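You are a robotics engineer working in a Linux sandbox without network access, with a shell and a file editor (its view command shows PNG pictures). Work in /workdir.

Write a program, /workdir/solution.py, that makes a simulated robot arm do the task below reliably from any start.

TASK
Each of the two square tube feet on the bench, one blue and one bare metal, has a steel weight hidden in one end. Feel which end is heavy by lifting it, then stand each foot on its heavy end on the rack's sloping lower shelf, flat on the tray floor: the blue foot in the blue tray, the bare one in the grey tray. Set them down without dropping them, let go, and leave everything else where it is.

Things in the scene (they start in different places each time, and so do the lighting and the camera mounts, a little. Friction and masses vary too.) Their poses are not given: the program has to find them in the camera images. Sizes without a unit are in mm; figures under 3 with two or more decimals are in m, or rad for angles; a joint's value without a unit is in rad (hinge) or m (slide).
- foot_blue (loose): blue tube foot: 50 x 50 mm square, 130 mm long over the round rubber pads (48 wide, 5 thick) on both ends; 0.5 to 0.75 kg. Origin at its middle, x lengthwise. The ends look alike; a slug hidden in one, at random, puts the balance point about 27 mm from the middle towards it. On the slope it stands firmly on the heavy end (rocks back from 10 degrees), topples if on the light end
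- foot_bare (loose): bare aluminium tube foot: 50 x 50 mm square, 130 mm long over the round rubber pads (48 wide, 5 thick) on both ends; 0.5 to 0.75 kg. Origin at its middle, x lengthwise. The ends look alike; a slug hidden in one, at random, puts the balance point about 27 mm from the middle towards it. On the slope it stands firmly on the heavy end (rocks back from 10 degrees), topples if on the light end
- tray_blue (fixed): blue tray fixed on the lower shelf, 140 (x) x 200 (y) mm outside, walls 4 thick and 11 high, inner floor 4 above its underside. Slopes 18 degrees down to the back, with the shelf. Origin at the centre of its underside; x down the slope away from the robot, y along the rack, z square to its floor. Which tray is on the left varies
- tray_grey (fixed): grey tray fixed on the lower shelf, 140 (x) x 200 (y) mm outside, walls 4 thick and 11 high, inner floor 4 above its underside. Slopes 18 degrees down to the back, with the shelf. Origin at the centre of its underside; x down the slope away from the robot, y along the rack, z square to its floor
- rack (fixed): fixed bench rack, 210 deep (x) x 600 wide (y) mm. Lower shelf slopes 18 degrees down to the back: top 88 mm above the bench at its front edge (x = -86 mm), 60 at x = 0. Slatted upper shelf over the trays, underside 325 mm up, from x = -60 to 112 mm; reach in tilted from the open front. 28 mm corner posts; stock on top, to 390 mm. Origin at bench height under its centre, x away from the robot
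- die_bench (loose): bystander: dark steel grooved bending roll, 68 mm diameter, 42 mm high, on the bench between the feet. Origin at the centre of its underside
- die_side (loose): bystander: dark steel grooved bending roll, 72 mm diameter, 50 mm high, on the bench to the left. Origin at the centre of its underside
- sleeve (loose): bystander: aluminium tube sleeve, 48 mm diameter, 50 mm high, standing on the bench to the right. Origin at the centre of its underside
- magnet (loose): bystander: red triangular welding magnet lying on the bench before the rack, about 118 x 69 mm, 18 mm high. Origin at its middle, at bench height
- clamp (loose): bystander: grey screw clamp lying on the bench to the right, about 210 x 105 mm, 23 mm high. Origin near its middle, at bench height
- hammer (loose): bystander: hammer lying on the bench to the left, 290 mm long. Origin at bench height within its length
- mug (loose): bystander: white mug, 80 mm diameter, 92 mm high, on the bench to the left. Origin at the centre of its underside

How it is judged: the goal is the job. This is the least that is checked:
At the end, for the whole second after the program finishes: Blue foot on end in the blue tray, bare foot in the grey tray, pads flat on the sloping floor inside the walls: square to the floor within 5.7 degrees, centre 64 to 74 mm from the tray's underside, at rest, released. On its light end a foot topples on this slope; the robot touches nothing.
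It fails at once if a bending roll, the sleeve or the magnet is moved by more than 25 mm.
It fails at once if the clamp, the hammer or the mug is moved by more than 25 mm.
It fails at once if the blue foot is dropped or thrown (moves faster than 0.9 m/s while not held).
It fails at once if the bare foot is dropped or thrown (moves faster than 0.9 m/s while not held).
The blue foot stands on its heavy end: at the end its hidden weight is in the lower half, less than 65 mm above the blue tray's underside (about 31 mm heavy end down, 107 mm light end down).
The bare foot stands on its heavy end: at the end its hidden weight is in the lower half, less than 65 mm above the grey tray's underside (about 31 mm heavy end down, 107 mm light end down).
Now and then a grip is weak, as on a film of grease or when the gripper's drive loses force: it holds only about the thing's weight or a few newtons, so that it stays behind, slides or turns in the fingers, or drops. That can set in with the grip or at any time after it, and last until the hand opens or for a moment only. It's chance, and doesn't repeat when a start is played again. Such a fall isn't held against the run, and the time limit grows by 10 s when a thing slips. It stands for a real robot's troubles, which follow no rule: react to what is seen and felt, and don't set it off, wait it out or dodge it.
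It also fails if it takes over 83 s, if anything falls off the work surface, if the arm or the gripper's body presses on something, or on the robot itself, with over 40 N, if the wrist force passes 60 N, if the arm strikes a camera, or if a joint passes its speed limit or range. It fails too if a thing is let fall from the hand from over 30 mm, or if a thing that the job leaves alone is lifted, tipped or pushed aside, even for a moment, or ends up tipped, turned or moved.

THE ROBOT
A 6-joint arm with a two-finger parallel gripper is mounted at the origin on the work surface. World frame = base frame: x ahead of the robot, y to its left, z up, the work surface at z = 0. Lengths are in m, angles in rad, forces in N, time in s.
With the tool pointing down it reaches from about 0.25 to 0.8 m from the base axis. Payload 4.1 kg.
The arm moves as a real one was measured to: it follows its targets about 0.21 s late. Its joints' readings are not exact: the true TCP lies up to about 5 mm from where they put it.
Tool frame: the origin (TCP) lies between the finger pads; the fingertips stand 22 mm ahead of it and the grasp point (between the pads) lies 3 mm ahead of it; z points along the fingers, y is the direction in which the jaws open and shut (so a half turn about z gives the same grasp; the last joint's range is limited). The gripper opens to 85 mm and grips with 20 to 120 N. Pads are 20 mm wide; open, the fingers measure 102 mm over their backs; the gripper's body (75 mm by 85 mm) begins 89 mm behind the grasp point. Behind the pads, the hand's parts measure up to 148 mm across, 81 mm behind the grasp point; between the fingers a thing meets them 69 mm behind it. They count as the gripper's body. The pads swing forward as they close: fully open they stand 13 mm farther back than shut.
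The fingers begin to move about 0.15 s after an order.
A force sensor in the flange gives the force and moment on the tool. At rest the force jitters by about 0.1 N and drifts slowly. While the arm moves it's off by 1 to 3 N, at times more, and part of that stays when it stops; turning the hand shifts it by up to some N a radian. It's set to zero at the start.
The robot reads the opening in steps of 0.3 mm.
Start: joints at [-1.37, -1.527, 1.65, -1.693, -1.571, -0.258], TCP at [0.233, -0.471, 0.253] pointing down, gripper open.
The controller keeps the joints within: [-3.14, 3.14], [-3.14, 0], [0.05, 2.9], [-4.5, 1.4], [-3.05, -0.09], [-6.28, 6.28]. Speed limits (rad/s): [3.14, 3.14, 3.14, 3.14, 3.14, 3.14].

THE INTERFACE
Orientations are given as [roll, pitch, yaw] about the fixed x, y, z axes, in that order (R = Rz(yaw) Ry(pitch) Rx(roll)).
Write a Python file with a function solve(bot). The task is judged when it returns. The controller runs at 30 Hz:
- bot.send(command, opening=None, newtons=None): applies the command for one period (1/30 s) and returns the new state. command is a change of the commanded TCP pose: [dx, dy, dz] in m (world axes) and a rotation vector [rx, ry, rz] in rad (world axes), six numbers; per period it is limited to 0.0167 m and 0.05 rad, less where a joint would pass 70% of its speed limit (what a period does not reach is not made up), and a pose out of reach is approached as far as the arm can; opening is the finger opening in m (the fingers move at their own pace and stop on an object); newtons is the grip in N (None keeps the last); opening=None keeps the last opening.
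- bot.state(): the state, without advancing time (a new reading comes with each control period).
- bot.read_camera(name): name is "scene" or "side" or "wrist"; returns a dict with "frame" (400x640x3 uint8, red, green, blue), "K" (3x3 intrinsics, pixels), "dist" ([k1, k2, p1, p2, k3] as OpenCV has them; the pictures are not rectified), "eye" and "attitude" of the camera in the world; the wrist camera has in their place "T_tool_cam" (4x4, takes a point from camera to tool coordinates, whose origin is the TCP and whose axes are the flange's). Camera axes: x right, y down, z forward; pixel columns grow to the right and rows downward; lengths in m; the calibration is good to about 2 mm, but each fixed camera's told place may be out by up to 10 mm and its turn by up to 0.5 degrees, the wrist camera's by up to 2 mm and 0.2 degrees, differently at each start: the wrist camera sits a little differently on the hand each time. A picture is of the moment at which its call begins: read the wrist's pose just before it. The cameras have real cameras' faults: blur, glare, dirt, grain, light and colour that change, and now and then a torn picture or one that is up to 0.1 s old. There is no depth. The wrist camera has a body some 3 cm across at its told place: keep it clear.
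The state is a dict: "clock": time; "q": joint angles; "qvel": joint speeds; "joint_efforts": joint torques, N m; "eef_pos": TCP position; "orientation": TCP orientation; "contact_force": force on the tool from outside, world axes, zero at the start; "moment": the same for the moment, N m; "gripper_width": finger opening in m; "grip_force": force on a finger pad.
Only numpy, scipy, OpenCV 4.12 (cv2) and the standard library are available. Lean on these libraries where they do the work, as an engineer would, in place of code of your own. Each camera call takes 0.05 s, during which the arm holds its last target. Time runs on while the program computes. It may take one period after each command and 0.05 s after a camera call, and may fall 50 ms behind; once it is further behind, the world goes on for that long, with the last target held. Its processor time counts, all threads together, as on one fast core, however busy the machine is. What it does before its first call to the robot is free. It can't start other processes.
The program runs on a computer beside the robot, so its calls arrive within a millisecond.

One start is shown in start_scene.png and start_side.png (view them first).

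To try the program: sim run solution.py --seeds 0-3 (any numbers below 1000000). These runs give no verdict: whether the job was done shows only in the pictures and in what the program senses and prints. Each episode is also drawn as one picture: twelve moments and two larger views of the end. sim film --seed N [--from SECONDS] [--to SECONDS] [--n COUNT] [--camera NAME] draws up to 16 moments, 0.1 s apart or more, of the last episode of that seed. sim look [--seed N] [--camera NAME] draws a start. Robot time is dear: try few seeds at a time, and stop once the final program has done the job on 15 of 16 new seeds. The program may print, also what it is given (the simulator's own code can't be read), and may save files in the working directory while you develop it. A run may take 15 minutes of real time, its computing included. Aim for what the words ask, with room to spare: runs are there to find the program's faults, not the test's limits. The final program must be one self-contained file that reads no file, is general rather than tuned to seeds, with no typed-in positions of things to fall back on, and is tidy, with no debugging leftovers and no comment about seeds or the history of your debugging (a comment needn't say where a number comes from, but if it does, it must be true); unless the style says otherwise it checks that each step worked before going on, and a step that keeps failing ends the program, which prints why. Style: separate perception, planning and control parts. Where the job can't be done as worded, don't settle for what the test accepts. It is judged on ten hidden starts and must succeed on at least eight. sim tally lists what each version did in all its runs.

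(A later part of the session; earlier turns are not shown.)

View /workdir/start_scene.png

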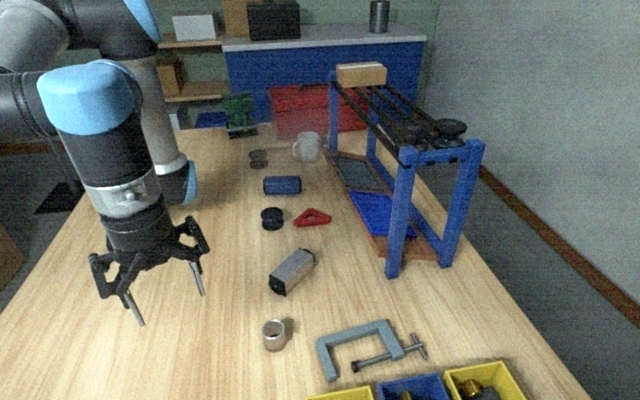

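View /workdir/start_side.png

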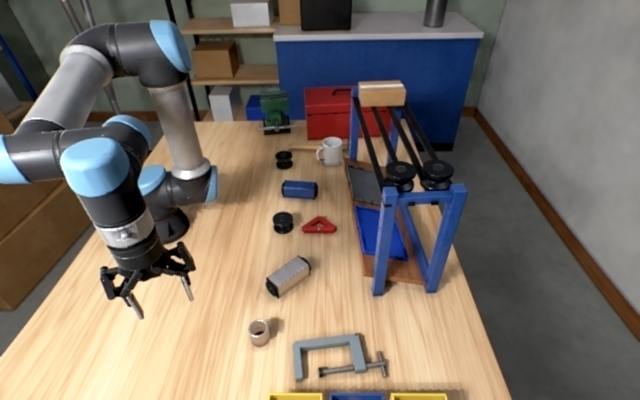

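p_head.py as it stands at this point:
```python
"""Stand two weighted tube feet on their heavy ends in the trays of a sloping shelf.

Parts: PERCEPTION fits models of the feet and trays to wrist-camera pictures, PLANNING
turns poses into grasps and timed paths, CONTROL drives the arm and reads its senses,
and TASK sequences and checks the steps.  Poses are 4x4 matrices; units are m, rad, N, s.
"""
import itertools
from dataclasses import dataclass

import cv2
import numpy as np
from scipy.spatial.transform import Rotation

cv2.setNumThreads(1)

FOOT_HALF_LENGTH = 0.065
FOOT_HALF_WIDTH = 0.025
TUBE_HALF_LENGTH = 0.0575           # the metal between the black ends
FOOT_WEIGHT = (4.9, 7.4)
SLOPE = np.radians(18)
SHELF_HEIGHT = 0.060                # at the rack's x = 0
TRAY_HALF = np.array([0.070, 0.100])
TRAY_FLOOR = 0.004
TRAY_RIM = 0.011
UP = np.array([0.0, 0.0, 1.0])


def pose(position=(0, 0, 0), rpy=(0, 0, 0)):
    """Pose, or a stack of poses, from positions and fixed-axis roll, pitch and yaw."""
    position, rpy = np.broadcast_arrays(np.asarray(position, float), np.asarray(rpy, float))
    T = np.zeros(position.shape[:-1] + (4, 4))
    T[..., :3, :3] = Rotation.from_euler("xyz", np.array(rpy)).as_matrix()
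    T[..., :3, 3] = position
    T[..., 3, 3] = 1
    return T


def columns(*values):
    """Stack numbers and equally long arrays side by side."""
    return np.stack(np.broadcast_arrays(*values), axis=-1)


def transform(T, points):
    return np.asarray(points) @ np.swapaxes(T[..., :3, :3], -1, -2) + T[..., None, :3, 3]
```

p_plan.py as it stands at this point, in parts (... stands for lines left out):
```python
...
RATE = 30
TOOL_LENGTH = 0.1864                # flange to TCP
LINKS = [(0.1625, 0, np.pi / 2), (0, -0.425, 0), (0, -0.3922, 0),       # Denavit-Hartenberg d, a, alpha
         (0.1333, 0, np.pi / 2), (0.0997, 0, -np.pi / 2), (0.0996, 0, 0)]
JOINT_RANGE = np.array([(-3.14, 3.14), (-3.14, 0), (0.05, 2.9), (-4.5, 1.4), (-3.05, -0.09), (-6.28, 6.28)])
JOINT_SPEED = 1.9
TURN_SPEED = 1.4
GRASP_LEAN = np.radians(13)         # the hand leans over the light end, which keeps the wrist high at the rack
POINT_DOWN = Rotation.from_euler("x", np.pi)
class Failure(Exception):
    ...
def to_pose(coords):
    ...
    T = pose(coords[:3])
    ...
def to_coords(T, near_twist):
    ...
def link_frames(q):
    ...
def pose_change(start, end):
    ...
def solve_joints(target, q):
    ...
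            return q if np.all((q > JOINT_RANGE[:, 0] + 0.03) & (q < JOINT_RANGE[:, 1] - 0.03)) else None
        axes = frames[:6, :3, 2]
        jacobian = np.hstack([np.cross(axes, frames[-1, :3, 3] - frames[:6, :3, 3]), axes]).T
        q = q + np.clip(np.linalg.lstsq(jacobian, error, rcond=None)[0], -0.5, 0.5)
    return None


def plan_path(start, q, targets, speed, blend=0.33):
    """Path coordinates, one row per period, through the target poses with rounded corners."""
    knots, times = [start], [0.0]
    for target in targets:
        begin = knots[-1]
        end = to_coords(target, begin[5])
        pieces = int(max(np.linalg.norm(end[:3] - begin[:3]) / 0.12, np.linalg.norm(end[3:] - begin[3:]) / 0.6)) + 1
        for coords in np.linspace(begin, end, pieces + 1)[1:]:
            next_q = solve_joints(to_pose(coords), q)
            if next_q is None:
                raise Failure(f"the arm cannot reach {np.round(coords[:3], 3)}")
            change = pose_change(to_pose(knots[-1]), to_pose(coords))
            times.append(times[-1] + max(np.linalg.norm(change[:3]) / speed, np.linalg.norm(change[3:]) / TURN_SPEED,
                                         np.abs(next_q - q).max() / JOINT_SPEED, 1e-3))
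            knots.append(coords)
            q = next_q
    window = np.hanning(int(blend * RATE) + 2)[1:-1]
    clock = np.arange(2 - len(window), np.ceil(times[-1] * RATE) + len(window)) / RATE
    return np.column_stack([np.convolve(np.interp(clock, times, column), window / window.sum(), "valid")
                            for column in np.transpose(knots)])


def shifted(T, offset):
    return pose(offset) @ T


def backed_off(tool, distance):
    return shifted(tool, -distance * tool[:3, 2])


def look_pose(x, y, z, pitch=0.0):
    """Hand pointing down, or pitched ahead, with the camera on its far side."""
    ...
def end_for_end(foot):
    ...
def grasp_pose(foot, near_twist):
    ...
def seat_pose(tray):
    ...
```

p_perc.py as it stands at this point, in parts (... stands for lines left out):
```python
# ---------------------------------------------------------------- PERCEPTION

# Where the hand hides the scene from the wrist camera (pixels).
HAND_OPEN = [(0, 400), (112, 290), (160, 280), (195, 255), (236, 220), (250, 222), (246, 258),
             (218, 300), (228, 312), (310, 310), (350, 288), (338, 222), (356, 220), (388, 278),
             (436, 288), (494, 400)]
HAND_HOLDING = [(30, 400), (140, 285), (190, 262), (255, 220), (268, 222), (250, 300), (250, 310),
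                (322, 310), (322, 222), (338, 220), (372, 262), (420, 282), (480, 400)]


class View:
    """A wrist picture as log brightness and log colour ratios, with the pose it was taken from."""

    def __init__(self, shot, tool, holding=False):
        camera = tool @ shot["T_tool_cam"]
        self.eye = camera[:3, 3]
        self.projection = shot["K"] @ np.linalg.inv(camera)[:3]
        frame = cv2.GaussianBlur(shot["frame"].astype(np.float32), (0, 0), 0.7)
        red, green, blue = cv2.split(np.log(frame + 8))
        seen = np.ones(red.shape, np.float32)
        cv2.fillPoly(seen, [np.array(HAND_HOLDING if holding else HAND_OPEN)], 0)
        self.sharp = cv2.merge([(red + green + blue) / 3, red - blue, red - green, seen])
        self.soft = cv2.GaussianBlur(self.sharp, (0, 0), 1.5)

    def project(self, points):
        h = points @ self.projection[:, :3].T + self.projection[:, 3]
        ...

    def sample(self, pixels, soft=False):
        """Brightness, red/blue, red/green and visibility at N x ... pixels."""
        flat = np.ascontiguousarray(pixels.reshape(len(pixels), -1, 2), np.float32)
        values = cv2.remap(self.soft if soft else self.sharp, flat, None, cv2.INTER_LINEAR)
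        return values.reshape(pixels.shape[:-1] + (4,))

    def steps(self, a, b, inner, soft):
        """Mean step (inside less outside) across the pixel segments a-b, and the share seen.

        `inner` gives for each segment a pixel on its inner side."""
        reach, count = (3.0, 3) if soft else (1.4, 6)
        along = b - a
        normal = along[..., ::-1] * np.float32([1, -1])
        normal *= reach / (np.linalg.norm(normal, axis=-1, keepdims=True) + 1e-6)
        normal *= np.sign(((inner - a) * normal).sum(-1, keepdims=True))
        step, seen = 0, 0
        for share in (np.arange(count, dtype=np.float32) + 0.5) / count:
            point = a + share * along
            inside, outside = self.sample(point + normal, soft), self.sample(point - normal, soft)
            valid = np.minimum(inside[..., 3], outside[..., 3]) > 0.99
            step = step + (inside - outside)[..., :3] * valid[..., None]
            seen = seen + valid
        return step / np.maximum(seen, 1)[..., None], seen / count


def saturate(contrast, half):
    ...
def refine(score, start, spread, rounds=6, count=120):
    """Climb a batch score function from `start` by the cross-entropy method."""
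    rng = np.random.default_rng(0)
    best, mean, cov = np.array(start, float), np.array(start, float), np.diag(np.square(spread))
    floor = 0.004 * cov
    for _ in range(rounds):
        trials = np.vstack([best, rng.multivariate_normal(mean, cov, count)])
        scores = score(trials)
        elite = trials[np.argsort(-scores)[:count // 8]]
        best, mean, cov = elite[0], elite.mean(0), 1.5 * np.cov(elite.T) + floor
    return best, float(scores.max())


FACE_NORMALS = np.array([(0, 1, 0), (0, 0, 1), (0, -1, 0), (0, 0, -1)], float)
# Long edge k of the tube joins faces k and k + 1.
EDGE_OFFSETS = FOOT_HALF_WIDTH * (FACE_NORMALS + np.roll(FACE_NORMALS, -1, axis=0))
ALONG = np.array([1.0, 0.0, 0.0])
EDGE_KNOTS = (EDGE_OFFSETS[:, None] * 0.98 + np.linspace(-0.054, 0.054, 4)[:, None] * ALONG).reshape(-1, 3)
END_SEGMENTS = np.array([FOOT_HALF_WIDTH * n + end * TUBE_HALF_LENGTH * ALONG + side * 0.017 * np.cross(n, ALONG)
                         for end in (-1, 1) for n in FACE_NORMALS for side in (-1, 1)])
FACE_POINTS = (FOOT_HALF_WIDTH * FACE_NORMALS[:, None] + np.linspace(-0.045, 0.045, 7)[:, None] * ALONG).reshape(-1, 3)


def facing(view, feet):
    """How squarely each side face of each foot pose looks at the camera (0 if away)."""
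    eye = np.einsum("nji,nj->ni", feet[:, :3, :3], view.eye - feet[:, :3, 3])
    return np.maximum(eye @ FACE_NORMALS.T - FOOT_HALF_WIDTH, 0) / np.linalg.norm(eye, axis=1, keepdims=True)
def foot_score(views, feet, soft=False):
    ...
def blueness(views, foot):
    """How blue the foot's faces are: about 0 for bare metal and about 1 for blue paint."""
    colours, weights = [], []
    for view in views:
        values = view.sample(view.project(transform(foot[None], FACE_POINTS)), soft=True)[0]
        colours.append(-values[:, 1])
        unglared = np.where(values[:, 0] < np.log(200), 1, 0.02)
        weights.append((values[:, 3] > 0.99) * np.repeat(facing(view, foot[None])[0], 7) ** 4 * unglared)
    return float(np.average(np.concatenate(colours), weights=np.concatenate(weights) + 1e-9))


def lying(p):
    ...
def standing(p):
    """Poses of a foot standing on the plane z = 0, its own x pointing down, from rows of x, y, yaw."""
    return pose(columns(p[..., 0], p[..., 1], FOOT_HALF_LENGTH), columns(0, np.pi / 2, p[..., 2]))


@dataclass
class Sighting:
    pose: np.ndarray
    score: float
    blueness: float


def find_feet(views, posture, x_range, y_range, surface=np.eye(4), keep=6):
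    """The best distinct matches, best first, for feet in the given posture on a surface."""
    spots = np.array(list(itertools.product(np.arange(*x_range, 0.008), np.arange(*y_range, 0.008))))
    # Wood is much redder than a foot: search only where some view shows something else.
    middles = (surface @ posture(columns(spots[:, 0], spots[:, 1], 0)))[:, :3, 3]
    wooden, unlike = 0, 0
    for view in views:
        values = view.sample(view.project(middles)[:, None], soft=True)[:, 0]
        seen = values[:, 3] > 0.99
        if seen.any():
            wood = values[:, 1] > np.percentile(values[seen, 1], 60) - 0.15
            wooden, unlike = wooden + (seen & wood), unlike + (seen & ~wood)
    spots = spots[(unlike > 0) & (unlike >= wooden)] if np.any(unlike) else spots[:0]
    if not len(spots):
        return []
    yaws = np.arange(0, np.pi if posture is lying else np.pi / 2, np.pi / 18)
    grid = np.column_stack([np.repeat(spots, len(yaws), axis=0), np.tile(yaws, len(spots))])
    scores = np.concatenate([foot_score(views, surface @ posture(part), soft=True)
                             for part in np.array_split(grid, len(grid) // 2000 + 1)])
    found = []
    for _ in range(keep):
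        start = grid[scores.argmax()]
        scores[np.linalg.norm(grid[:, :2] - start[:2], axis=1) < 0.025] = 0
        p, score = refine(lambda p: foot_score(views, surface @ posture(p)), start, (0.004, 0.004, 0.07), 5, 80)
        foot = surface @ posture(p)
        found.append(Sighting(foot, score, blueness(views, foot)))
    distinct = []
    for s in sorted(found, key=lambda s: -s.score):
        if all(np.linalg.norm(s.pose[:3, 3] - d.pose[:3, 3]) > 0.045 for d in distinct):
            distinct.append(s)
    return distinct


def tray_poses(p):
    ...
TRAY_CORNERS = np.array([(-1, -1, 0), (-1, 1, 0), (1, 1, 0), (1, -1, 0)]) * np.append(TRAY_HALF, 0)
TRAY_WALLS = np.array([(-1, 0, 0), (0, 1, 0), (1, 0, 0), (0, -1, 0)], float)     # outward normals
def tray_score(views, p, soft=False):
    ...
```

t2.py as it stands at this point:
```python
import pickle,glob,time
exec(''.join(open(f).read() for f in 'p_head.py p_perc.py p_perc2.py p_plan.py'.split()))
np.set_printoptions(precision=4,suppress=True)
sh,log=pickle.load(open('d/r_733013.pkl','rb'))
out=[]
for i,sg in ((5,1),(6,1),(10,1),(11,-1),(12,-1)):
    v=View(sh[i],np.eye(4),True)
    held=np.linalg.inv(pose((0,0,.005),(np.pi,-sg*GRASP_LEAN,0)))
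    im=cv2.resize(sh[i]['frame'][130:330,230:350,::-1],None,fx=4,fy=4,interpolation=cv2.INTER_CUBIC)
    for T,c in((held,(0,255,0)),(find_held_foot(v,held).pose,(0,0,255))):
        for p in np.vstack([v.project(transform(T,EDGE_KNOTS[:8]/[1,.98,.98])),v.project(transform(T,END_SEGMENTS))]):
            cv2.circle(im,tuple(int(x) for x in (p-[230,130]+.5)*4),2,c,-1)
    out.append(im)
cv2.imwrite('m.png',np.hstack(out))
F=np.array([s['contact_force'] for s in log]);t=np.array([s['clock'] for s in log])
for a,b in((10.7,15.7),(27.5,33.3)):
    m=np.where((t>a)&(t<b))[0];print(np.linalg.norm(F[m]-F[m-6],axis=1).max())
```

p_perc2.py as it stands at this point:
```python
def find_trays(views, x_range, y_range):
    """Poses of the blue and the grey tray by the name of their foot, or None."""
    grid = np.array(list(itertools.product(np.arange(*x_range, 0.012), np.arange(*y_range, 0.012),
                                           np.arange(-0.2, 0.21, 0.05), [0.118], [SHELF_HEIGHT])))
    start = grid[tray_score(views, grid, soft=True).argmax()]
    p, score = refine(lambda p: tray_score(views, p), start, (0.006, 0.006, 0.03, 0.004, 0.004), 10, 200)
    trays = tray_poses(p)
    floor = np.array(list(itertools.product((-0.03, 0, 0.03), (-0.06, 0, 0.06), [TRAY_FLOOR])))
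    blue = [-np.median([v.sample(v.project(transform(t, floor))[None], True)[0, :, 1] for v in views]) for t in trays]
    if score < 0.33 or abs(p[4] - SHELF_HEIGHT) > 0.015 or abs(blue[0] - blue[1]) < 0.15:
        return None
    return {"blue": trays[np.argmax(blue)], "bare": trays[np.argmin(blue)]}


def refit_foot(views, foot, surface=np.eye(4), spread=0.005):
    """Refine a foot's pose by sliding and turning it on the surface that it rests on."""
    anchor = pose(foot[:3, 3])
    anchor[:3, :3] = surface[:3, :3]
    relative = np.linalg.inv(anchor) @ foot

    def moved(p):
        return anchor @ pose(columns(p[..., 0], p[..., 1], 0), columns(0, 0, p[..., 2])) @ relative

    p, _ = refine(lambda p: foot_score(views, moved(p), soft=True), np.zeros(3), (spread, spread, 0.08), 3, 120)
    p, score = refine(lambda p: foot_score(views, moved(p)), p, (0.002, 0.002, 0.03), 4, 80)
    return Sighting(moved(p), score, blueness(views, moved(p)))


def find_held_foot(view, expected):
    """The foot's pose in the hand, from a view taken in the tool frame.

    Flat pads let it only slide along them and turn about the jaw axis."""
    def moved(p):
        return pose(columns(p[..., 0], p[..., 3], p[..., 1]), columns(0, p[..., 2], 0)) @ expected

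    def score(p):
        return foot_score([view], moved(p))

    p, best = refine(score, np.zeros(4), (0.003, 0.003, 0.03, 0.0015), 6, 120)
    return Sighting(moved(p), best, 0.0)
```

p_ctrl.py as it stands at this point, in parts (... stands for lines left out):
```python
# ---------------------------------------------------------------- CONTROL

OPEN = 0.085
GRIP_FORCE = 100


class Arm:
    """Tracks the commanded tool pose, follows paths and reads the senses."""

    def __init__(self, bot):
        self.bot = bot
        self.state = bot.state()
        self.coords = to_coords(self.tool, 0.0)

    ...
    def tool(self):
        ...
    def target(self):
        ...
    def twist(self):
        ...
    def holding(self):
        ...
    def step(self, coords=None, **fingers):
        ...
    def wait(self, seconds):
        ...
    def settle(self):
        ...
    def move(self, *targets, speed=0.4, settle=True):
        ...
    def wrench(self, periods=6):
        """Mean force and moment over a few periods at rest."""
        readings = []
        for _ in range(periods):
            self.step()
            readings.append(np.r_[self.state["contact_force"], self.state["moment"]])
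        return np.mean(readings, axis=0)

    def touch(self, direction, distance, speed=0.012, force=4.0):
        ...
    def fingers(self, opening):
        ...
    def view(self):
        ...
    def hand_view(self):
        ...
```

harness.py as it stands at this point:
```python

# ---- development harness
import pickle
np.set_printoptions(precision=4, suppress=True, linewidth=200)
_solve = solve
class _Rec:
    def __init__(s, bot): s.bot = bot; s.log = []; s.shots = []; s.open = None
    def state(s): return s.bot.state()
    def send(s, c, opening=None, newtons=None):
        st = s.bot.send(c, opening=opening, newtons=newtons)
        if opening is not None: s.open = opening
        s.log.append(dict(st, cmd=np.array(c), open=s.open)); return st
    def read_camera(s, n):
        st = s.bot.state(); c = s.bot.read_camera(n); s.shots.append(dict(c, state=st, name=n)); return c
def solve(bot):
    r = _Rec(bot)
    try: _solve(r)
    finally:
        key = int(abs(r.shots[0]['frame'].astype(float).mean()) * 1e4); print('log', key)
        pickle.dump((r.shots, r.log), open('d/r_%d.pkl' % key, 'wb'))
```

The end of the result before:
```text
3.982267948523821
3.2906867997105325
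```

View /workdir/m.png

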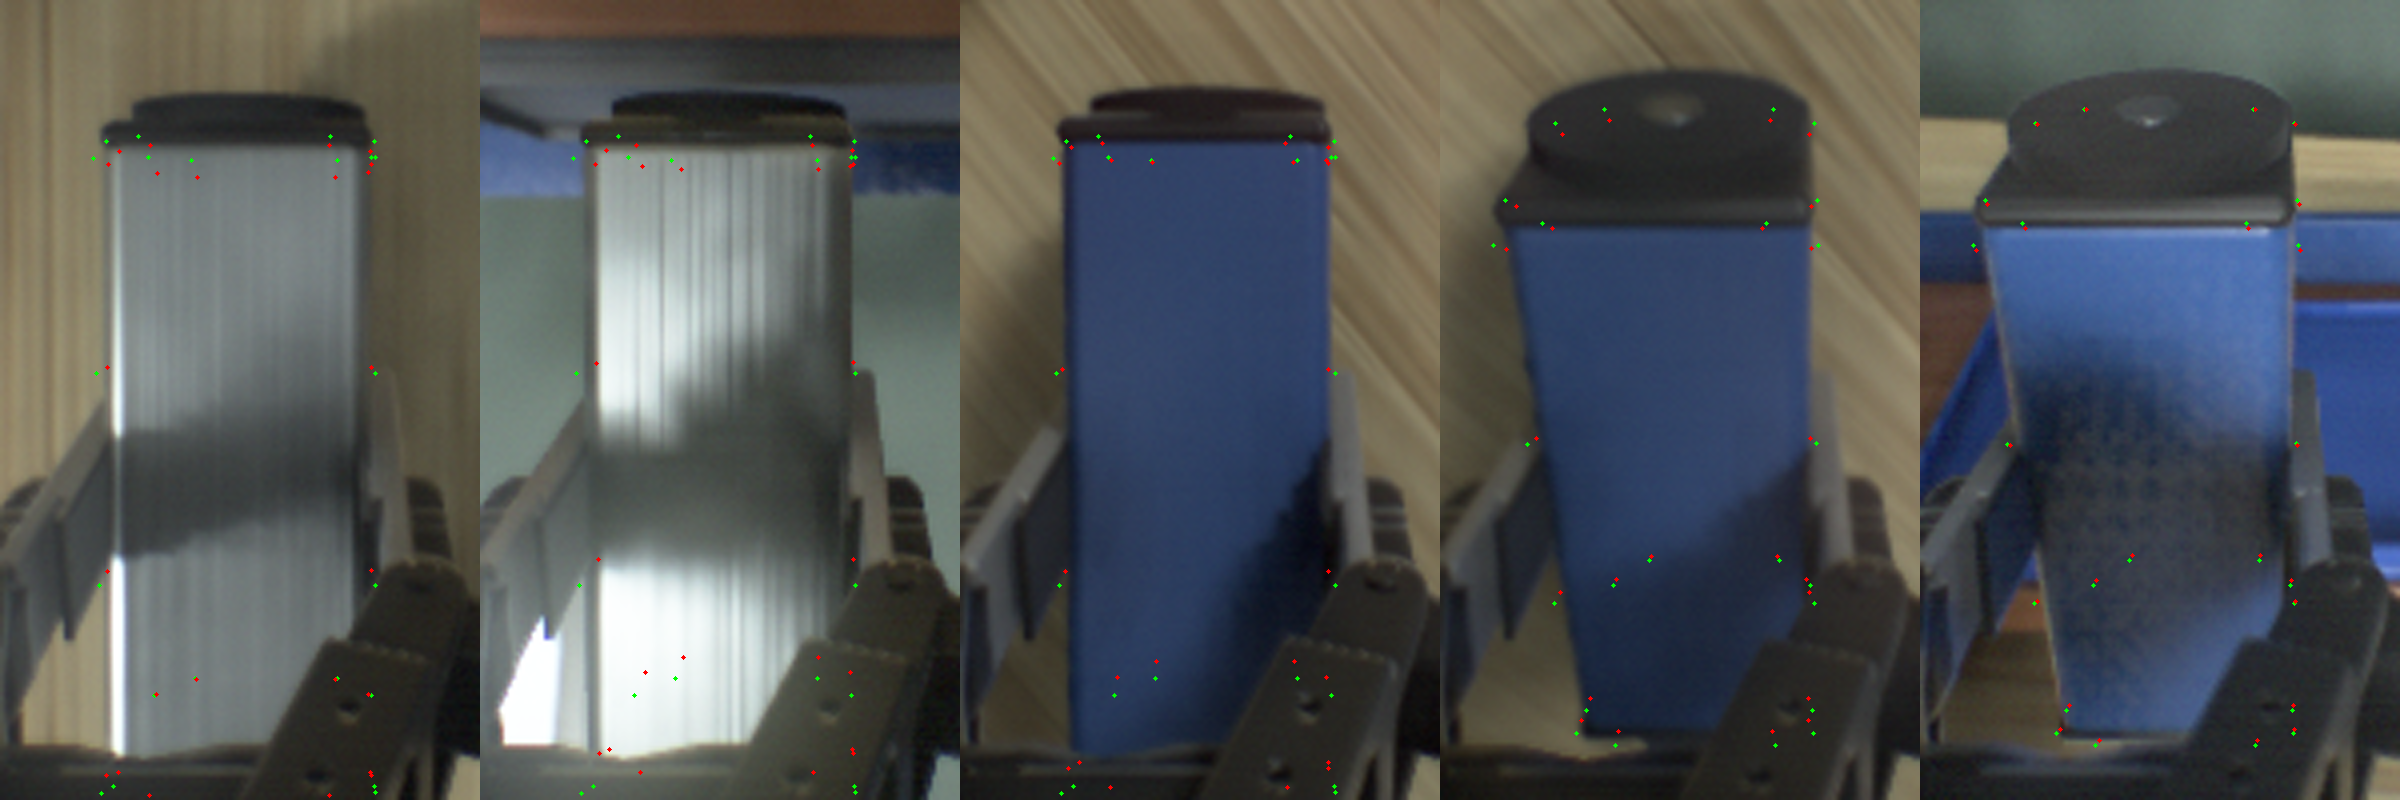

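```bash
cd /workdir; python3 - <<'E'
import re
s=open('p_head.py').read()
s=s.replace("TUBE_HALF_LENGTH = 0.0575 ","TUBE_HALF_LENGTH = 0.0565 ")
s=s.replace('''def transform(T, points):''','''def shifted(T, offset):
    return pose(offset) @ T


def transform(T, points):''')
open('p_head.py','w').write(s)
s=open('p_perc.py').read()
a=s.index("HAND_OPEN =");b=s.index("class View")
s=s[:a]+'''HAND_OPEN = [(0, 400), (112, 290), (160, 278), (198, 250), (240, 216), (256, 218), (252, 258),
             (226, 300), (234, 312), (302, 310), (344, 282), (331, 218), (352, 216), (388, 272),
             (436, 284), (494, 400)]
HAND_HOLDING = [(10, 400), (150, 280), (200, 268), (226, 268), (232, 314), (294, 314), (306, 286),
                (320, 264), (372, 264), (410, 290), (480, 400)]


'''+s[b:]
s=s.replace("EDGE_OFFSETS = FOOT_HALF_WIDTH * (","EDGE_OFFSETS = 0.0238 * (").replace("[:, None] * 0.98 +","[:, None] +")
s=s.replace("# Long edge k of the tube joins faces k and k + 1.","# Long edge k of the tube joins faces k and k + 1; the edges are rounded.")
s=s.replace("facing(view, foot[None])[0], 7) ** 4","facing(view, foot[None])[0], 7) ** 2")
s=s.replace('''        self.soft = cv2.GaussianBlur(self.sharp, (0, 0), 1.5)
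''','''        self.soft = cv2.GaussianBlur(self.sharp, (0, 0), 1.5)
        sparse = self.soft[::8, ::8]
        self.wood_redness = np.percentile(sparse[sparse[..., 3] > 0.99, 1], 70)
''')
s=s.replace('''    def steps(self''','''    def wood(self, points):
        """Which points are seen against bare wood, which is redder than the things on it, and which are seen."""
        values = self.sample(self.project(points)[:, None], soft=True)[:, 0]
        seen = values[:, 3] > 0.99
        return seen & (values[:, 1] > self.wood_redness - 0.18), seen

    def steps(self''')
a=s.index("    # Wood is much redder");b=s.index("    if not len(spots)")
s=s[:a]+'''    middles = (surface @ posture(columns(spots[:, 0], spots[:, 1], 0)))[:, :3, 3]
    wood, seen = np.sum([view.wood(middles) for view in views], axis=0)
    spots = spots[(seen > 0) & (2 * wood <= seen)]
'''+s[b:]
s=s.replace('''    distinct = []
    for s in sorted(found, key=lambda s: -s.score):
        if all(np.linalg.norm(s.pose[:3, 3] - d.pose[:3, 3]) > 0.045 for d in distinct):
            distinct.append(s)
    return distinct
''','''    return found
''').replace('"""The best distinct matches, best first, for feet in the given posture on a surface."""','"""The best matches for a foot in the given posture on a surface."""')
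s=s.replace("def find_feet(","def match_feet(")
s=s.replace('''    blueness: float
''','''    blueness: float = 0.0
''')
open('p_perc.py','w').write(s)

s=open('p_perc2.py').read()
s=s[:s.index("def refit_foot")]+'''def find_feet(views, trays, disturbed):
    """Foot poses by name; a foot that is not seen is left out.

    Once things have been disturbed a foot may also stand on end or be on the shelf."""
    front = min(tray[0, 3] for tray in trays.values()) - TRAY_HALF[0]
    bench = (0.27, front + 0.03), (-0.42, 0.42)
    found = match_feet(views, lying, *bench)
    if disturbed:
        found += match_feet(views, standing, *bench, keep=3)
        for tray, posture in itertools.product(trays.values(), (standing, lying)):
            floor = tray @ pose(TRAY_FLOOR * UP)
            found += match_feet(views, posture, (-0.045, 0.09), (-0.11, 0.11), floor, keep=2)
    best = []
    for s in sorted(found, key=lambda s: -s.score):
        if s.score > MIN_SCORE and all(np.linalg.norm(s.pose[:3, 3] - b.pose[:3, 3]) > 0.05 for b in best):
            best.append(s)
    best = sorted(best[:2], key=lambda s: s.blueness)
    if len(best) == 2 and best[1].blueness - best[0].blueness > 0.12:
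        return {"bare": best[0].pose, "blue": best[1].pose}
    return {"blue" if s.blueness > 0.22 else "bare": s.pose for s in sorted(best, key=lambda s: s.score)}


def refit_foot(view, foot):
    """Refine a foot's pose by sliding and turning it on the face that it rests on."""
    order = np.argsort(np.abs(foot[2, :3]))
    slides, normal = np.eye(3)[order[:2]], np.eye(3)[order[2]]

    def moved(p):
        return foot @ pose(p[..., :2] @ slides, p[..., 2:] * normal)

    p, _ = refine(lambda p: foot_score([view], moved(p), soft=True), np.zeros(3), (0.006, 0.006, 0.08), 3, 160)
    p, score = refine(lambda p: foot_score([view], moved(p)), p, (0.002, 0.002, 0.03), 4, 80)
    return Sighting(moved(p), score)


def find_held_foot(view, expected, wide=False):
    """The foot's pose in the hand, from a view taken in the tool frame.

    Flat pads only let it slide along them and turn about the jaw axis."""
    def moved(p):
        return pose(columns(p[..., 0], p[..., 3], p[..., 1]), columns(0, p[..., 2], 0)) @ expected

    def score(p, soft=False):
        feet = moved(p)
        pads = np.einsum("nji,nj->ni", feet[:, :3, :3], feet[:, :3, 3])
        between_pads = (np.abs(pads[:, 0]) < 0.08) & (np.abs(pads[:, 2]) < 0.042)
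        return foot_score([view], feet, soft) * between_pads

    starts = [np.zeros(4)]
    if wide:
        grid = np.array([(along * np.cos(turn + lean) + across * np.sin(turn + lean),
                          across * np.cos(turn + lean) - along * np.sin(turn + lean), turn, 0)
                         for lean in [-np.arctan2(expected[2, 0], expected[0, 0])]
                         for turn in np.radians(np.arange(-90, 90, 7.5))
                         for along in np.arange(-0.075, 0.076, 0.003) for across in np.arange(-0.024, 0.025, 0.008)])
        scores = score(grid, soft=True)
        for _ in range(5):
            starts.append(grid[scores.argmax()])
            scores[np.linalg.norm((grid - starts[-1]) / (0.012, 0.012, 0.25, 1), axis=1) < 1] = 0
    p, best = max((refine(score, p, (0.002, 0.004, 0.05, 0.0012), 6, 100) for p in starts), key=lambda r: r[1])
    return Sighting(moved(p), best)


def has_moved(view, before, after):
    """Whether two fits of a held foot differ by more than their scatter."""
    ends = np.array([(x * TUBE_HALF_LENGTH, 0, FOOT_HALF_WIDTH) for x in (-1, 1)])
    rows = np.array([view.project(transform(s.pose, ends))[:, 1] for s in (before, after)])
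    end = rows[0].argmin()
    turn = Rotation.from_matrix(after.pose[:3, :3] @ before.pose[:3, :3].T).magnitude()
    return abs(rows[1, end] - rows[0, end]) > 2.5 or turn > np.radians(10) or after.score < 0.5 * before.score


def clutter(views, points):
    """Share of the points that no view shows to be empty space above the bench."""
    return 1 - np.any([view.wood(points)[0] for view in views], axis=0).mean()


'''
open('p_perc2.py','w').write(s)
s=open('p_perc.py').read()
s=s.replace("# Where the hand hides","MIN_SCORE = 0.35                    # least support for a foot to count as seen\n\n# Where the hand hides")
open('p_perc.py','w').write(s)

s=open('p_plan.py').read()
s=s[:s.index("def shifted")]+'''def backed_off(tool, distance=0.1):
    return shifted(tool, -distance * tool[:3, 2])


def look_pose(x, y, pitch):
    """Hand above the bench's things, pitched ahead from straight down, camera on its far side."""
    return pose((x, y, 0.22), (np.pi, -pitch, 0))


def end_for_end(foot):
    return foot @ pose(rpy=(0, 0, np.pi))


def seat_pose(tray):
    """The foot standing in the tray, heavy end (x) down and gripped face (z) to the front."""
    return tray @ pose((-0.008, 0, TRAY_FLOOR + FOOT_HALF_LENGTH), (np.pi, np.pi / 2, 0))


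def upright_in(tray, foot, tolerance=np.radians(5)):
    """Whether the foot is on end over the tray's floor."""
    local = np.linalg.inv(tray) @ foot
    bottom = local[:3, 3] - np.sign(local[2, 0]) * FOOT_HALF_LENGTH * local[:3, 0]
    return abs(local[2, 0]) > np.cos(tolerance) and np.all(np.abs(bottom[:2]) < TRAY_HALF - FOOT_HALF_WIDTH)


FOOT_OUTLINE = np.array(list(itertools.product((-FOOT_HALF_LENGTH, FOOT_HALF_LENGTH), [0], (-0.024, 0.024))))


def lowest_edge(foot, normal):
    """Middle of the edge on which a held foot will touch a surface."""
    edges = transform(foot, FOOT_OUTLINE)
    return edges[(edges @ normal).argmin()]


def resting_turn(foot, normal, on_end):
    """The turn about the foot's y that sets it on end or lays it flat on a surface."""
    axis, jaws = foot[:3, 0 if on_end else 2], foot[:3, 1]
    axis = axis * np.sign(axis @ normal)
    return Rotation.from_rotvec(jaws * np.arctan2(np.cross(axis, normal) @ jaws, axis @ normal))


def pivot_shifts(tool, foot, normal, turn):
    """Shifts of the hand that tip a grounded foot about its edge while it swivels in the pads."""
    arm = tool[:3, 3] - lowest_edge(foot, normal)
    return [Rotation.from_rotvec(share * turn.as_rotvec()).apply(arm) - arm - 0.001 * normal
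            for share in (0.25, 0.5, 0.75, 1)]


# The hand as spheres (x, y, z, radius) in the tool frame.
FINGER_SPHERES = np.array([(0, side * y, z, r) for side in (-1, 1)
                           for y, z, r in ((0.038, 0.010, 0.011), (0.040, -0.030, 0.018), (0.054, -0.075, 0.020))])
BODY_SPHERES = np.array([(0, 0, z, 0.042) for z in (-0.12, -0.16, -0.20, -0.24)]
                        + [(0, 0, -0.29, 0.055), (0.081, 0.022, -0.166, 0.02)])
FINGER_ROOM = np.array(list(itertools.product((-0.011, 0, 0.011), (-0.047, -0.040, 0.040, 0.047), (0.012, -0.005))))
HEADROOM = 0.06                     # the wrist and the hand's body pass over feet, rolls and sleeve
# (lean, shift along the foot, cost): the first suits the rack, the others are for feet that fell.
GRASPS = [(GRASP_LEAN, 0, 0), (GRASP_LEAN, -0.03, 3), (GRASP_LEAN, 0.03, 3),
          (np.radians(30), -0.015, 3.5), (np.radians(45), -0.02, 4), (np.radians(62), -0.04, 5)]


class Planner:
    """Chooses hand poses that keep clear of the bench, the rack and the robot's own base."""

    def __init__(self, trays):
        middle = np.mean([tray[:3, 3] for tray in trays.values()], axis=0)
        shelf = trays["blue"].copy()
        shelf[:3, 3] = middle
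        rack = pose(middle * (1, 1, 0), (0, 0, np.arctan2(shelf[1, 0], shelf[0, 0])))
        self.boxes = [(shelf, (-0.082, -0.31, -0.1), (0.14, 0.31, TRAY_RIM)),
                      (rack, (-0.06, -0.31, 0.325), (0.125, 0.31, 0.39)),
                      (rack, (-0.07, 0.265, 0), (0.125, 0.31, 0.39)),
                      (rack, (-0.07, -0.31, 0), (0.125, -0.265, 0.39))]

    def is_clear(self, tool):
        coords = to_coords(tool, 0.0)
        bearing = np.arctan2(tool[1, 3], tool[0, 3]) - 0.35
        q = solve_joints(tool, np.array([bearing, -1.5, 2.1, -2.2 + coords[4], -1.57, bearing - coords[5]]))
        if q is None:
            return False
        frames = link_frames(q)
        wrist = np.vstack([np.linspace(frames[3, :3, 3], frames[2, :3, 3], 5), frames[4, :3, 3]])
        centres = np.vstack([transform(tool, FINGER_SPHERES[:, :3]), transform(tool, BODY_SPHERES[:, :3]), wrist])
        radii = np.r_[FINGER_SPHERES[:, 3], BODY_SPHERES[:, 3], np.full(len(wrist), 0.058)]
        floor = np.where(np.arange(len(radii)) < len(FINGER_SPHERES), 0.002, HEADROOM)
        gaps = [centres[:, 2] - radii - floor, [np.linalg.norm(wrist[-1] - frames[1, :3, 3]) - 0.21]]
        for frame, low, high in self.boxes:
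            local = transform(np.linalg.inv(frame), centres)
            gaps.append(np.linalg.norm(local - np.clip(local, low, high), axis=1) - radii)
        return np.concatenate(gaps).min() > 0

    def grasp(self, foot, heavy_known, twist, views):
        """The best grasp and the foot's pose relabelled for it: gripped face z, hand leaning over -x."""
        options = []
        for roll, flip, (lean, shift, cost), side in itertools.product(range(4), (0, 1), GRASPS, (0, 1)):
            frame = foot @ pose(rpy=(roll * np.pi / 2, 0, 0)) @ pose(rpy=(0, 0, flip * np.pi))
            tool = frame @ pose((shift, 0, 0.005), (np.pi, -lean, 0)) @ pose(rpy=(0, 0, side * np.pi))
            if tool[2, 2] < -0.45 and abs(tool[2, 1]) < 0.3:
                cost += 2.5 * flip * heavy_known + 0.6 * abs(to_coords(tool, twist)[5] - twist) + 0.1 * side
                cost += 16 * max(clutter(views, transform(tool, FINGER_ROOM)) - 0.1, 0)
                options.append((cost, tool, frame))
        for _, tool, frame in sorted(options, key=lambda option: option[0]):
            if self.is_clear(tool) and self.is_clear(backed_off(tool)):
                return tool, frame
        raise Failure("the foot lies where the hand cannot get at it")

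    def seating(self, tray, held):
        """Hand poses that bring a held foot in over the tray's rim and seat it; None if they do not fit."""
        seat = seat_pose(tray) @ np.linalg.inv(held)
        over = shifted(seat, 0.022 * tray[:3, 2])
        poses = shifted(over, -0.11 * tray[:3, 0]), over, seat
        return poses if all(map(self.is_clear, poses)) else None

    def bench_pose(self, spot, held, coords):
        """The nearest hand pose that has the held foot at rest on the bench at a spot, lying if possible."""
        for posture in (lying, standing):
            options = [posture(np.array([*spot, yaw])) @ pose(rpy=(roll, 0, flip)) @ np.linalg.inv(held)
                       for yaw in np.arange(8) * np.pi / 4 for roll in (0, np.pi) for flip in (0, np.pi)]
            options = [tool for tool in options if tool[2, 2] < -0.6]
            for tool in sorted(options, key=lambda T: np.linalg.norm(to_coords(T, coords[5])[3:] - coords[3:])):
                if self.is_clear(shifted(tool, 0.005 * UP)) and self.is_clear(shifted(tool, 0.1 * UP)):
                    return tool
        raise Failure("there is no way to put the foot down as it is held")


'''
open('p_plan.py','w').write(s)
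E
cat > p_ctrl.py <<'E'
# ---------------------------------------------------------------- CONTROL

OPEN = 0.075
GRIP_FORCE = 40                     # a harder grip swings the pads forward and presses the foot into the bench
SWIVEL_FORCE = 20
BUMP_FORCE = 12
CREEP_SPEED = 0.011
SENSOR_OFFSET = 0.28                # moments are read about a point this far behind the TCP


class Upset(Exception):
    """Something unexpected was seen or felt; the step can be tried again."""


class Arm:
    """Tracks the commanded tool pose, follows paths and reads the senses."""

    def __init__(self, bot):
        self.bot = bot
        self.state = bot.state()
        self.coords = to_coords(self.tool, 0.0)
        self.step(opening=OPEN, newtons=GRIP_FORCE)

    @property
    def tool(self):
        return pose(self.state["eef_pos"], self.state["orientation"])

    @property
    def target(self):
        return to_pose(self.coords)

    @property
    def holding(self):
        return 0.042 < self.state["gripper_width"] < 0.057

    @property
    def gripping(self):
        return self.holding and self.state["grip_force"] > 0.4 * GRIP_FORCE

    def step(self, coords=None, **fingers):
        coords = self.coords if coords is None else coords
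        self.state = self.bot.send(pose_change(self.target, to_pose(coords)), **fingers)
        self.coords = coords

    def wait(self, seconds):
        for _ in range(round(seconds * RATE)):
            self.step()

    def settle(self):
        """Wait until the arm has stopped, and take up any command that the controller cut short."""
        for _ in range(RATE):
            self.step()
            error = pose_change(self.tool, self.target)
            if np.linalg.norm(error[:3]) < 0.002 and np.abs(self.state["qvel"]).max() < 0.02:
                break
        if np.linalg.norm(error[:3]) > 0.004 or np.linalg.norm(error[3:]) > 0.02:
            self.coords = to_coords(self.tool, self.coords[5])

    def move(self, *targets, speed=0.4, watch=None, bump=BUMP_FORCE):
        """Follow a path; a sudden force makes the arm give way, and `watch` may raise Upset too."""
        path = plan_path(self.coords, self.state["q"], targets, speed)
        path = np.vstack([path, np.tile(path[-1], (LAG, 1))])
        forces = []
        try:
            for i, coords in enumerate(path):
                self.step(coords)
                forces.append(self.state["contact_force"])
                if np.linalg.norm(forces[-1] - forces[max(i - LAG, 0)]) > bump:
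                    for earlier in path[max(i - LAG - 3, 0):i][::-1]:
                        self.step(earlier)
                    raise Upset("the hand bumped into something")
                if watch:
                    watch()
        finally:
            self.settle()

    def wrench(self, periods=5):
        """Mean force and moment over a few periods at rest."""
        readings = []
        for _ in range(periods):
            self.step()
            readings.append(np.r_[self.state["contact_force"], self.state["moment"]])
        return np.mean(readings, axis=0)

    def touch_down(self, normal, distance):
        """Creep towards a surface until it bears the foot; False if it never did."""
        rest = self.wrench(2)[:3]
        end = self.coords[:3] @ normal - distance
        last_touch = np.inf
        while self.coords[:3] @ normal > end and self.holding:
            self.step(self.coords - np.r_[normal * CREEP_SPEED / RATE, 0, 0, 0])
            if (self.state["contact_force"] - rest) @ normal > 3.5:
                height = self.state["eef_pos"] @ normal
                self.step(self.coords + np.r_[normal * (height - self.coords[:3] @ normal), 0, 0, 0])
                self.wait(0.15)
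                if (self.wrench(3)[:3] - rest) @ normal > 2.5 or last_touch - height < 0.001:
                    return True
                last_touch = height
        return False

    def close(self):
        self.step(opening=0.0, newtons=GRIP_FORCE)
        self.wait_for_fingers()

    def release(self):
        """Ease the pads off first, so that their friction damps the foot as it settles."""
        width = self.state["gripper_width"]
        if self.holding:
            for opening in np.linspace(width - 0.002, 0.053, 14):
                self.step(opening=opening)
        self.step(opening=OPEN, newtons=GRIP_FORCE)
        self.wait_for_fingers()

    def wait_for_fingers(self):
        self.wait(0.2)
        widths = []
        while len(widths) < 2 * RATE and (len(widths) < 4 or np.ptp(widths[-4:]) > 0.0005):
            self.step()
            widths.append(self.state["gripper_width"])

    def view(self):
        self.state = self.bot.state()
        return View(self.bot.read_camera("wrist"), self.tool)

    def hand_view(self):
        return View(self.bot.read_camera("wrist"), np.eye(4), holding=True)


class Grip:
    """Keeps track of where the foot is in the hand."""

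    def __init__(self, arm, held):
        self.arm = arm
        self.held = held
        self.seen = find_held_foot(arm.hand_view(), held)
        self.looked = arm.state["clock"]

    @property
    def foot(self):
        return self.arm.tool @ self.held

    def moved(self):
        """Whether two pictures running show that the foot has moved in the hand."""
        self.looked = self.arm.state["clock"]
        views = (self.arm.hand_view() for _ in range(2))
        return all(has_moved(view, self.seen, find_held_foot(view, self.seen.pose)) for view in views)

    def watch(self):
        if not self.arm.gripping:
            raise Upset("the grip gave way")
        if self.arm.state["clock"] > self.looked + 0.6 and self.moved():
            raise Upset("the foot moved in the fingers")

    def update(self):
        """Find the foot again if it has moved in the hand."""
        if self.arm.holding and self.moved():
            self.seen = find_held_foot(self.arm.hand_view(), self.seen.pose, wide=True)
            self.held = self.seen.pose
        if not self.arm.holding:
            raise Upset("the foot fell from the hand")

    def balance_point(self, load):
        """Distance along the foot's x from its middle to its centre of mass, from the load on the wrist."""
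        tool, foot = self.arm.tool, self.foot
        weight = np.clip(-load[2], *FOOT_WEIGHT)
        sensor = tool[:3, 3] - SENSOR_OFFSET * tool[:3, 2]
        about_middle = load[3:] - np.cross(foot[:3, 3] - sensor, -weight * UP)
        per_metre = np.cross(foot[:3, 0], -weight * UP)
        return about_middle @ per_metre / (per_metre @ per_metre)


E
sed -i 's/^RATE = 30$/RATE = 30\nLAG = 6                             # periods by which the arm trails its targets/' p_plan.py
cat > p_task.py <<'E'
# ---------------------------------------------------------------- TASK

SURVEY = [(0.37, -0.22, 0.0), (0.49, -0.11, 0.7), (0.49, 0.11, 0.7), (0.37, 0.22, 0.0)]     # x, y, pitch
WEIGHING_LIFT = 0.012
MAX_TRIES = 8


class Job:
    def __init__(self, bot):
        self.arm = Arm(bot)
        self.trays = self.planner = None
        self.views = []
        self.feet = {}              # last known poses; x points to the heavy end once weighed
        self.home = {}              # where each foot first lay, and so where the bench is free for it
        self.weighed = set()
        self.between_fingers = None

    def say(self, text):
        print(f"[{self.arm.state['clock']:5.1f} s] {text}")

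    def run(self):
        self.survey()
        tries = dict.fromkeys(("blue", "bare"), 0)
        while todo := [name for name in tries if not self.is_seated(name)]:
            name = min(todo, key=self.distance_to)
            tries[name] += 1
            if tries[name] > MAX_TRIES:
                raise Failure(f"the {name} foot is still not in its tray after {MAX_TRIES} tries")
            try:
                if name in self.feet:
                    self.handle(name)
                else:
                    self.survey()
            except Upset as upset:
                self.say(f"{name} foot: {upset}")
                self.feet.pop(name, None)
                self.withdraw()
                self.survey()
        self.say("both feet stand on their heavy ends in their trays")

    def is_seated(self, name):
        return name in self.feet and upright_in(self.trays[name], self.feet[name])

    def distance_to(self, name):
        return np.linalg.norm(self.feet[name][:3, 3] - self.arm.tool[:3, 3]) if name in self.feet else np.inf

    def withdraw(self):
        self.between_fingers = None
        self.arm.release()
        if self.arm.target[2, 3] < 0.2:
            self.arm.move(backed_off(self.arm.target), speed=0.25, bump=np.inf)

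    def survey(self):
        """Look over the bench and the rack, and find the trays and the feet that are missing."""
        arm = self.arm
        self.views = []
        for station in SURVEY[::-1] if arm.tool[1, 3] > 0 else SURVEY:
            arm.move(look_pose(*station))
            self.views.append(arm.view())
        if self.trays is None:
            self.trays = find_trays(self.views[1:3], (0.6, 0.85), (-0.14, 0.14))
            if self.trays is None:
                raise Failure("the trays cannot be made out")
            self.planner = Planner(self.trays)
        for name, foot in find_feet(self.views, self.trays, disturbed=bool(self.home)).items():
            self.say(f"{name} foot seen at {np.round(foot[:3, 3], 3)}")
            if not self.is_seated(name):
                self.feet[name] = foot
                self.weighed.discard(name)
            self.home.setdefault(name, foot[:2, 3])

    def handle(self, name):
        """One grip: weigh the foot and seat it, or put it down ready for a better grip."""
        arm = self.arm
        grip, tare = self.take(name)
        start = arm.target
        on_bench = abs(grip.foot[2, 3] - FOOT_HALF_WIDTH) < 0.012
        arm.move(shifted(start, WEIGHING_LIFT * UP), speed=0.08, bump=np.inf)
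        load = arm.wrench() - tare
        if not arm.gripping or grip.moved() or -load[2] < 0.6 * FOOT_WEIGHT[0]:
            self.say(f"{name} foot slipped as it was lifted")
            arm.touch_down(UP, WEIGHING_LIFT)
            arm.release()
            return
        poses = self.weigh(name, grip, load) and self.planner.seating(self.trays[name], grip.held)
        if poses:
            self.seat(name, grip, *poses)
        elif on_bench and abs(grip.held[0, 3]) < 0.012 and abs(grip.held[2, 0]) < 0.3:
            arm.move(shifted(start, 0.003 * UP), speed=0.05)
            arm.touch_down(UP, 0.007)
            arm.release()
            self.feet[name] = start @ grip.held
            self.between_fingers = None if grip.seen is None else name
        else:
            self.put_down(name, grip)

    def take(self, name):
        """Close the hand on a foot; returns the grip and the wrist's reading without the foot."""
        arm = self.arm

        def plan():
            return self.planner.grasp(self.feet[name], name in self.weighed, arm.coords[5], self.views)

        tool, foot = plan()
        turn = np.linalg.norm(pose_change(arm.target, tool)[3:])
        if self.between_fingers != name or turn > 2.5 * GRASP_LEAN:
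            rise = [backed_off(arm.target)] if arm.target[2, 3] < 0.1 else []
            arm.move(*rise, backed_off(tool))
            self.views.append(arm.view())
            sighting = refit_foot(self.views[-1], self.feet[name])
            if sighting.score < MIN_SCORE:
                raise Upset("it is not where it was last seen")
            tool, foot = (sighting.pose @ np.linalg.inv(self.feet[name]) @ T for T in (tool, foot))
            self.feet[name] = sighting.pose
        self.between_fingers = None
        arm.move(tool, speed=0.15)
        tare = arm.wrench()
        arm.close()
        if not arm.holding:
            raise Upset("the fingers did not close on it")
        return Grip(arm, np.linalg.inv(tool) @ foot), tare

    def weigh(self, name, grip, load):
        """Relabel the held foot so that x points to its heavy end; False if that cannot be felt."""
        if abs(grip.foot[2, 0]) > 0.5:
            return False
        balance = grip.balance_point(load)
        self.say(f"{name} foot weighs {-load[2]:.1f} N and balances {1000 * balance:+.0f} mm from its middle")
        if not 0.010 < abs(balance) < 0.055:
            return False
        if balance < 0:
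            grip.held = end_for_end(grip.held)
            grip.seen.pose = end_for_end(grip.seen.pose)
        self.weighed.add(name)
        return True

    def seat(self, name, grip, entry, over, seat):
        """Carry the foot into its tray, set it down, let go and check that it stands."""
        arm, tray = self.arm, self.trays[name]
        normal = tray[:3, 2]
        try:
            arm.move(backed_off(arm.target, 0.075), entry, over, shifted(seat, 0.009 * normal),
                     speed=(0.3, 0.3, 0.2, 0.06), watch=grip.watch)
        except Upset as upset:
            self.say(f"{name} foot: {upset}")
            grip.update()
            if not upright_in(tray, grip.foot, np.radians(28)):
                return self.put_down(name, grip)
        if not self.ground(grip, tray @ pose(TRAY_FLOOR * UP), on_end=True):
            return self.put_down(name, grip)
        arm.release()
        foot = grip.foot
        foot = seat_pose(tray) @ pose(transform(np.linalg.inv(seat_pose(tray)), foot[None, :3, 3])[0] * (0, 1, 1))
        arm.move(backed_off(arm.target, 0.11), speed=0.25)
        sighting = refit_foot(arm.view(), foot)
        if sighting.score < MIN_SCORE or not upright_in(tray, sighting.pose):
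            raise Upset("it is not seen standing in its tray")
        self.feet[name] = sighting.pose
        self.say(f"{name} foot stands in its tray")

    def ground(self, grip, surface, on_end):
        """Lower the held foot until it rests squarely on a surface; False if it will not."""
        arm, normal = self.arm, surface[:3, 2]
        gap = (lowest_edge(grip.foot, normal) - surface[:3, 3]) @ normal
        if gap > 0.02:
            arm.move(shifted(arm.target, (0.015 - gap) * normal), speed=0.05)
        touched = arm.touch_down(normal, np.clip(gap, 0, 0.02) + 0.012)
        for _ in range(3):
            grip.update()
            foot = grip.foot
            gap = (lowest_edge(foot, normal) - surface[:3, 3]) @ normal
            if not touched and gap > 0.005:
                return False
            turn = resting_turn(foot, normal, on_end)
            if turn.magnitude() < np.radians(5):
                return True
            self.say(f"tipping the foot by {np.degrees(turn.magnitude()):.0f} degrees to set it square")
            arm.step(newtons=SWIVEL_FORCE)
            shifts = pivot_shifts(arm.tool, foot, normal, turn)
            arm.move(*[shifted(arm.target, shift) for shift in shifts], speed=0.025, bump=35)
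        return True

    def put_down(self, name, grip):
        """Take the held foot back to its free place on the bench, to be picked up afresh."""
        arm = self.arm
        rest = self.planner.bench_pose(self.home[name], grip.held, arm.coords)
        hover = shifted(rest, 0.06 * UP)
        hover[2, 3] = max(hover[2, 3], 0.12)
        high = shifted(arm.target, 0.015 * UP)
        arm.move(high, backed_off(high, 0.06), hover, speed=0.3, bump=25)
        grip.update()
        on_end = abs(grip.foot[2, 0]) > 0.75
        if not self.ground(grip, np.eye(4), on_end):
            raise Failure(f"the {name} foot does not come to rest on the bench")
        arm.release()
        foot = grip.foot
        foot[:3, :3] = resting_turn(foot, UP, on_end).as_matrix() @ foot[:3, :3]
        foot[2, 3] = FOOT_HALF_LENGTH if on_end else FOOT_HALF_WIDTH
        self.feet[name] = foot
        self.say(f"{name} foot put down on the bench")
        self.withdraw()


def solve(bot):
    job = Job(bot)
    try:
        job.run()
    except (Failure, Upset, bot.MotionError) as problem:
        job.say(f"stopped: {problem}")
E
python3 - <<'E'
s=open('/workdir/p_plan.py').read()
s=s.replace("    for target in targets:\n        begin","    for target, speed in zip(targets, np.broadcast_to(speeds, len(targets))):\n        begin").replace("def plan_path(start, q, targets, speed,","def plan_path(start, q, targets, speeds,")
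open('/workdir/p_plan.py','w').write(s)
s=open('/workdir/p_task.py').read()
s=s.replace("None if grip.seen is None else name","name")
open('/workdir/p_task.py','w').write(s)
s=open('/workdir/harness.py').read()
s=s.replace("s.open = None\n","s.open = None; s.MotionError = bot.MotionError\n")
open('/workdir/harness.py','w').write(s)
E
cat > b.sh <<'E'
cat p_head.py p_perc.py p_perc2.py p_plan.py p_ctrl.py p_task.py > solution.py; cat solution.py harness.py > dev.py
E
sh b.sh; cat > t3.py <<'E'
import pickle,glob,time
from solution import *
np.set_printoptions(precision=3,suppress=True)
def V(s): return View(s,pose(s['state']['eef_pos'],s['state']['orientation']))
for f in sorted(glob.glob('d/s_*.pkl')):
    sh,_=pickle.load(open(f,'rb'));w=[V(s) for s in sh if s['name']=='wrist'];w=[w[0],w[5],w[4],w[3]]
    tr=find_trays(w[1:3],(.6,.85),(-.14,.14));P=Planner(tr)
    for d in (0,1):
        t=time.process_time();ft=find_feet(w,tr,d);print(f,round(time.process_time()-t,2),{k:(v[:3,3],round(float(foot_score(w,v[None])[0]),2),round(blueness(w,v),2)) for k,v in ft.items()})
    for n,foot in ft.items():
        t=time.process_time();tool,fr=P.grasp(foot,False,0,w);held=np.linalg.inv(tool)@fr
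        print('  ',held[:3,3],held[2,0].round(2),clutter(w,transform(tool,FINGER_ROOM)),[P.seating(tr[n],h) is not None for h in (held,end_for_end(held),pose(rpy=(0,0,np.pi))@held)],round(time.process_time()-t,2))
sh,log=pickle.load(open('d/r_733013.pkl','rb'))
for i,sg in ((5,1),(6,1),(7,1),(10,1),(11,-1),(12,-1),(13,-1)):
    t=time.process_time();v=View(sh[i],np.eye(4),True)
    held=np.linalg.inv(pose((0,0,.005),(np.pi,-sg*GRASP_LEAN,0)))
    s=find_held_foot(v,held);t1=time.process_time();w=find_held_foot(v,held,True);print(pose_change(held,s.pose),round(s.score,2),round(t1-t,3),pose_change(held,w.pose),round(w.score,2),round(time.process_time()-t1,2))
E
python3 t3.py
```

```text
d/s_404783.pkl 0.87 {'bare': (array([ 0.418, -0.197,  0.025]), 0.57, -0.06), 'blue': (array([0.459, 0.25 , 0.025]), 0.55, 0.43)}
d/s_404783.pkl 2.87 {'bare': (array([ 0.418, -0.197,  0.025]), 0.57, -0.06), 'blue': (array([0.459, 0.25 , 0.025]), 0.55, 0.43)}
   [-0.001 -0.     0.005] 0.22 0.0 [True, False, True] 0.03
   [-0.001  0.     0.005] 0.22 0.0 [True, False, True] 0.03
d/s_406703.pkl 0.78 {'bare': (array([0.449, 0.204, 0.025]), 0.65, 0.05), 'blue': (array([ 0.427, -0.252,  0.025]), 0.68, 0.63)}
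d/s_406703.pkl 2.64 {'bare': (array([0.449, 0.204, 0.025]), 0.65, 0.05), 'blue': (array([ 0.427, -0.252,  0.025]), 0.68, 0.63)}
   [-0.001 -0.     0.005] 0.22 0.0 [True, False, True] 0.03
   [-0.001  0.     0.005] 0.22 0.0 [True, False, True] 0.03
d/s_410419.pkl 0.84 {'bare': (array([0.462, 0.254, 0.025]), 0.63, -0.19), 'blue': (array([ 0.433, -0.213,  0.025]), 0.57, 0.49)}
d/s_410419.pkl 2.68 {'bare': (array([0.462, 0.254, 0.025]), 0.63, -0.19), 'blue': (array([ 0.433, -0.213,  0.025]), 0.57, 0.49)}
   [-0.001  0.     0.005] 0.22 0.0 [True, False, True] 0.03
   [-0.001  0.     0.005] 0.22 0.0 [True, False, True] 0.03
d/s_417875.pkl 0.9 {'bare': (array([ 0.454, -0.256,  0.025]), 0.63, -0.03), 'blue': (array([0.451, 0.264, 0.025]), 0.64, 0.54)}
d/s_417875.pkl 2.86 {'bare': (array([ 0.454, -0.256,  0.025]), 0.63, -0.03), 'blue': (array([0.451, 0.264, 0.025]), 0.64, 0.54)}
   [-0.001  0.     0.005] 0.22 0.0 [True, False, True] 0.03
   [-0.001  0.     0.005] 0.22 0.0 [True, False, True] 0.03
d/s_420205.pkl 1.07 {'bare': (array([ 0.439, -0.238,  0.025]), 0.52, -0.07), 'blue': (array([0.444, 0.214, 0.025]), 0.57, 0.4)}
d/s_420205.pkl 3.2 {'bare': (array([ 0.439, -0.238,  0.025]), 0.52, -0.07), 'blue': (array([0.444, 0.214, 0.025]), 0.57, 0.4)}
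   [-0.001  0.     0.005] 0.22 0.0 [True, False, True] 0.03
   [-0.001  0.     0.005] 0.22 0.0 [True, False, True] 0.03
d/s_420731.pkl 0.79 {'bare': (array([0.44 , 0.243, 0.025]), 0.62, -0.16), 'blue': (array([ 0.441, -0.208,  0.025]), 0.66, 0.58)}
d/s_420731.pkl 2.58 {'bare': (array([0.44 , 0.243, 0.025]), 0.62, -0.16), 'blue': (array([ 0.441, -0.208,  0.025]), 0.66, 0.58)}
   [-0.001 -0.     0.005] 0.22 0.0 [True, False, True] 0.03
   [-0.001  0.     0.005] 0.22 0.0 [True, False, True] 0.03
[-0.002  0.     0.003 -0.    -0.049 -0.   ] 0.41 0.027 [-0.002  0.     0.003 -0.    -0.049 -0.   ] 0.41 0.29
[ 0.004  0.001  0.006 -0.     0.001 -0.   ] 0.38 0.027 [-0.001  0.001  0.006 -0.     0.013 -0.   ] 0.39 0.27
[-0.001  0.001  0.006  0.     0.05   0.   ] 0.38 0.028 [-0.001  0.001  0.006  0.     0.05   0.   ] 0.38 0.26
[-0.001 -0.     0.003 -0.    -0.039  0.   ] 0.49 0.029 [-0.001 -0.     0.003 -0.    -0.039  0.   ] 0.49 0.26
[-0.    -0.001  0.005 -0.     0.011  0.   ] 0.54 0.025 [-0.    -0.001  0.005 -0.     0.011  0.   ] 0.54 0.28
[ 0.001 -0.     0.001 -0.     0.027  0.   ] 0.47 0.027 [ 0.001 -0.     0.001 -0.     0.027  0.   ] 0.47 0.27
[ 0.    -0.     0.003 -0.     0.016  0.   ] 0.45 0.028 [ 0.    -0.     0.003 -0.     0.016  0.   ] 0.45 0.28
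```

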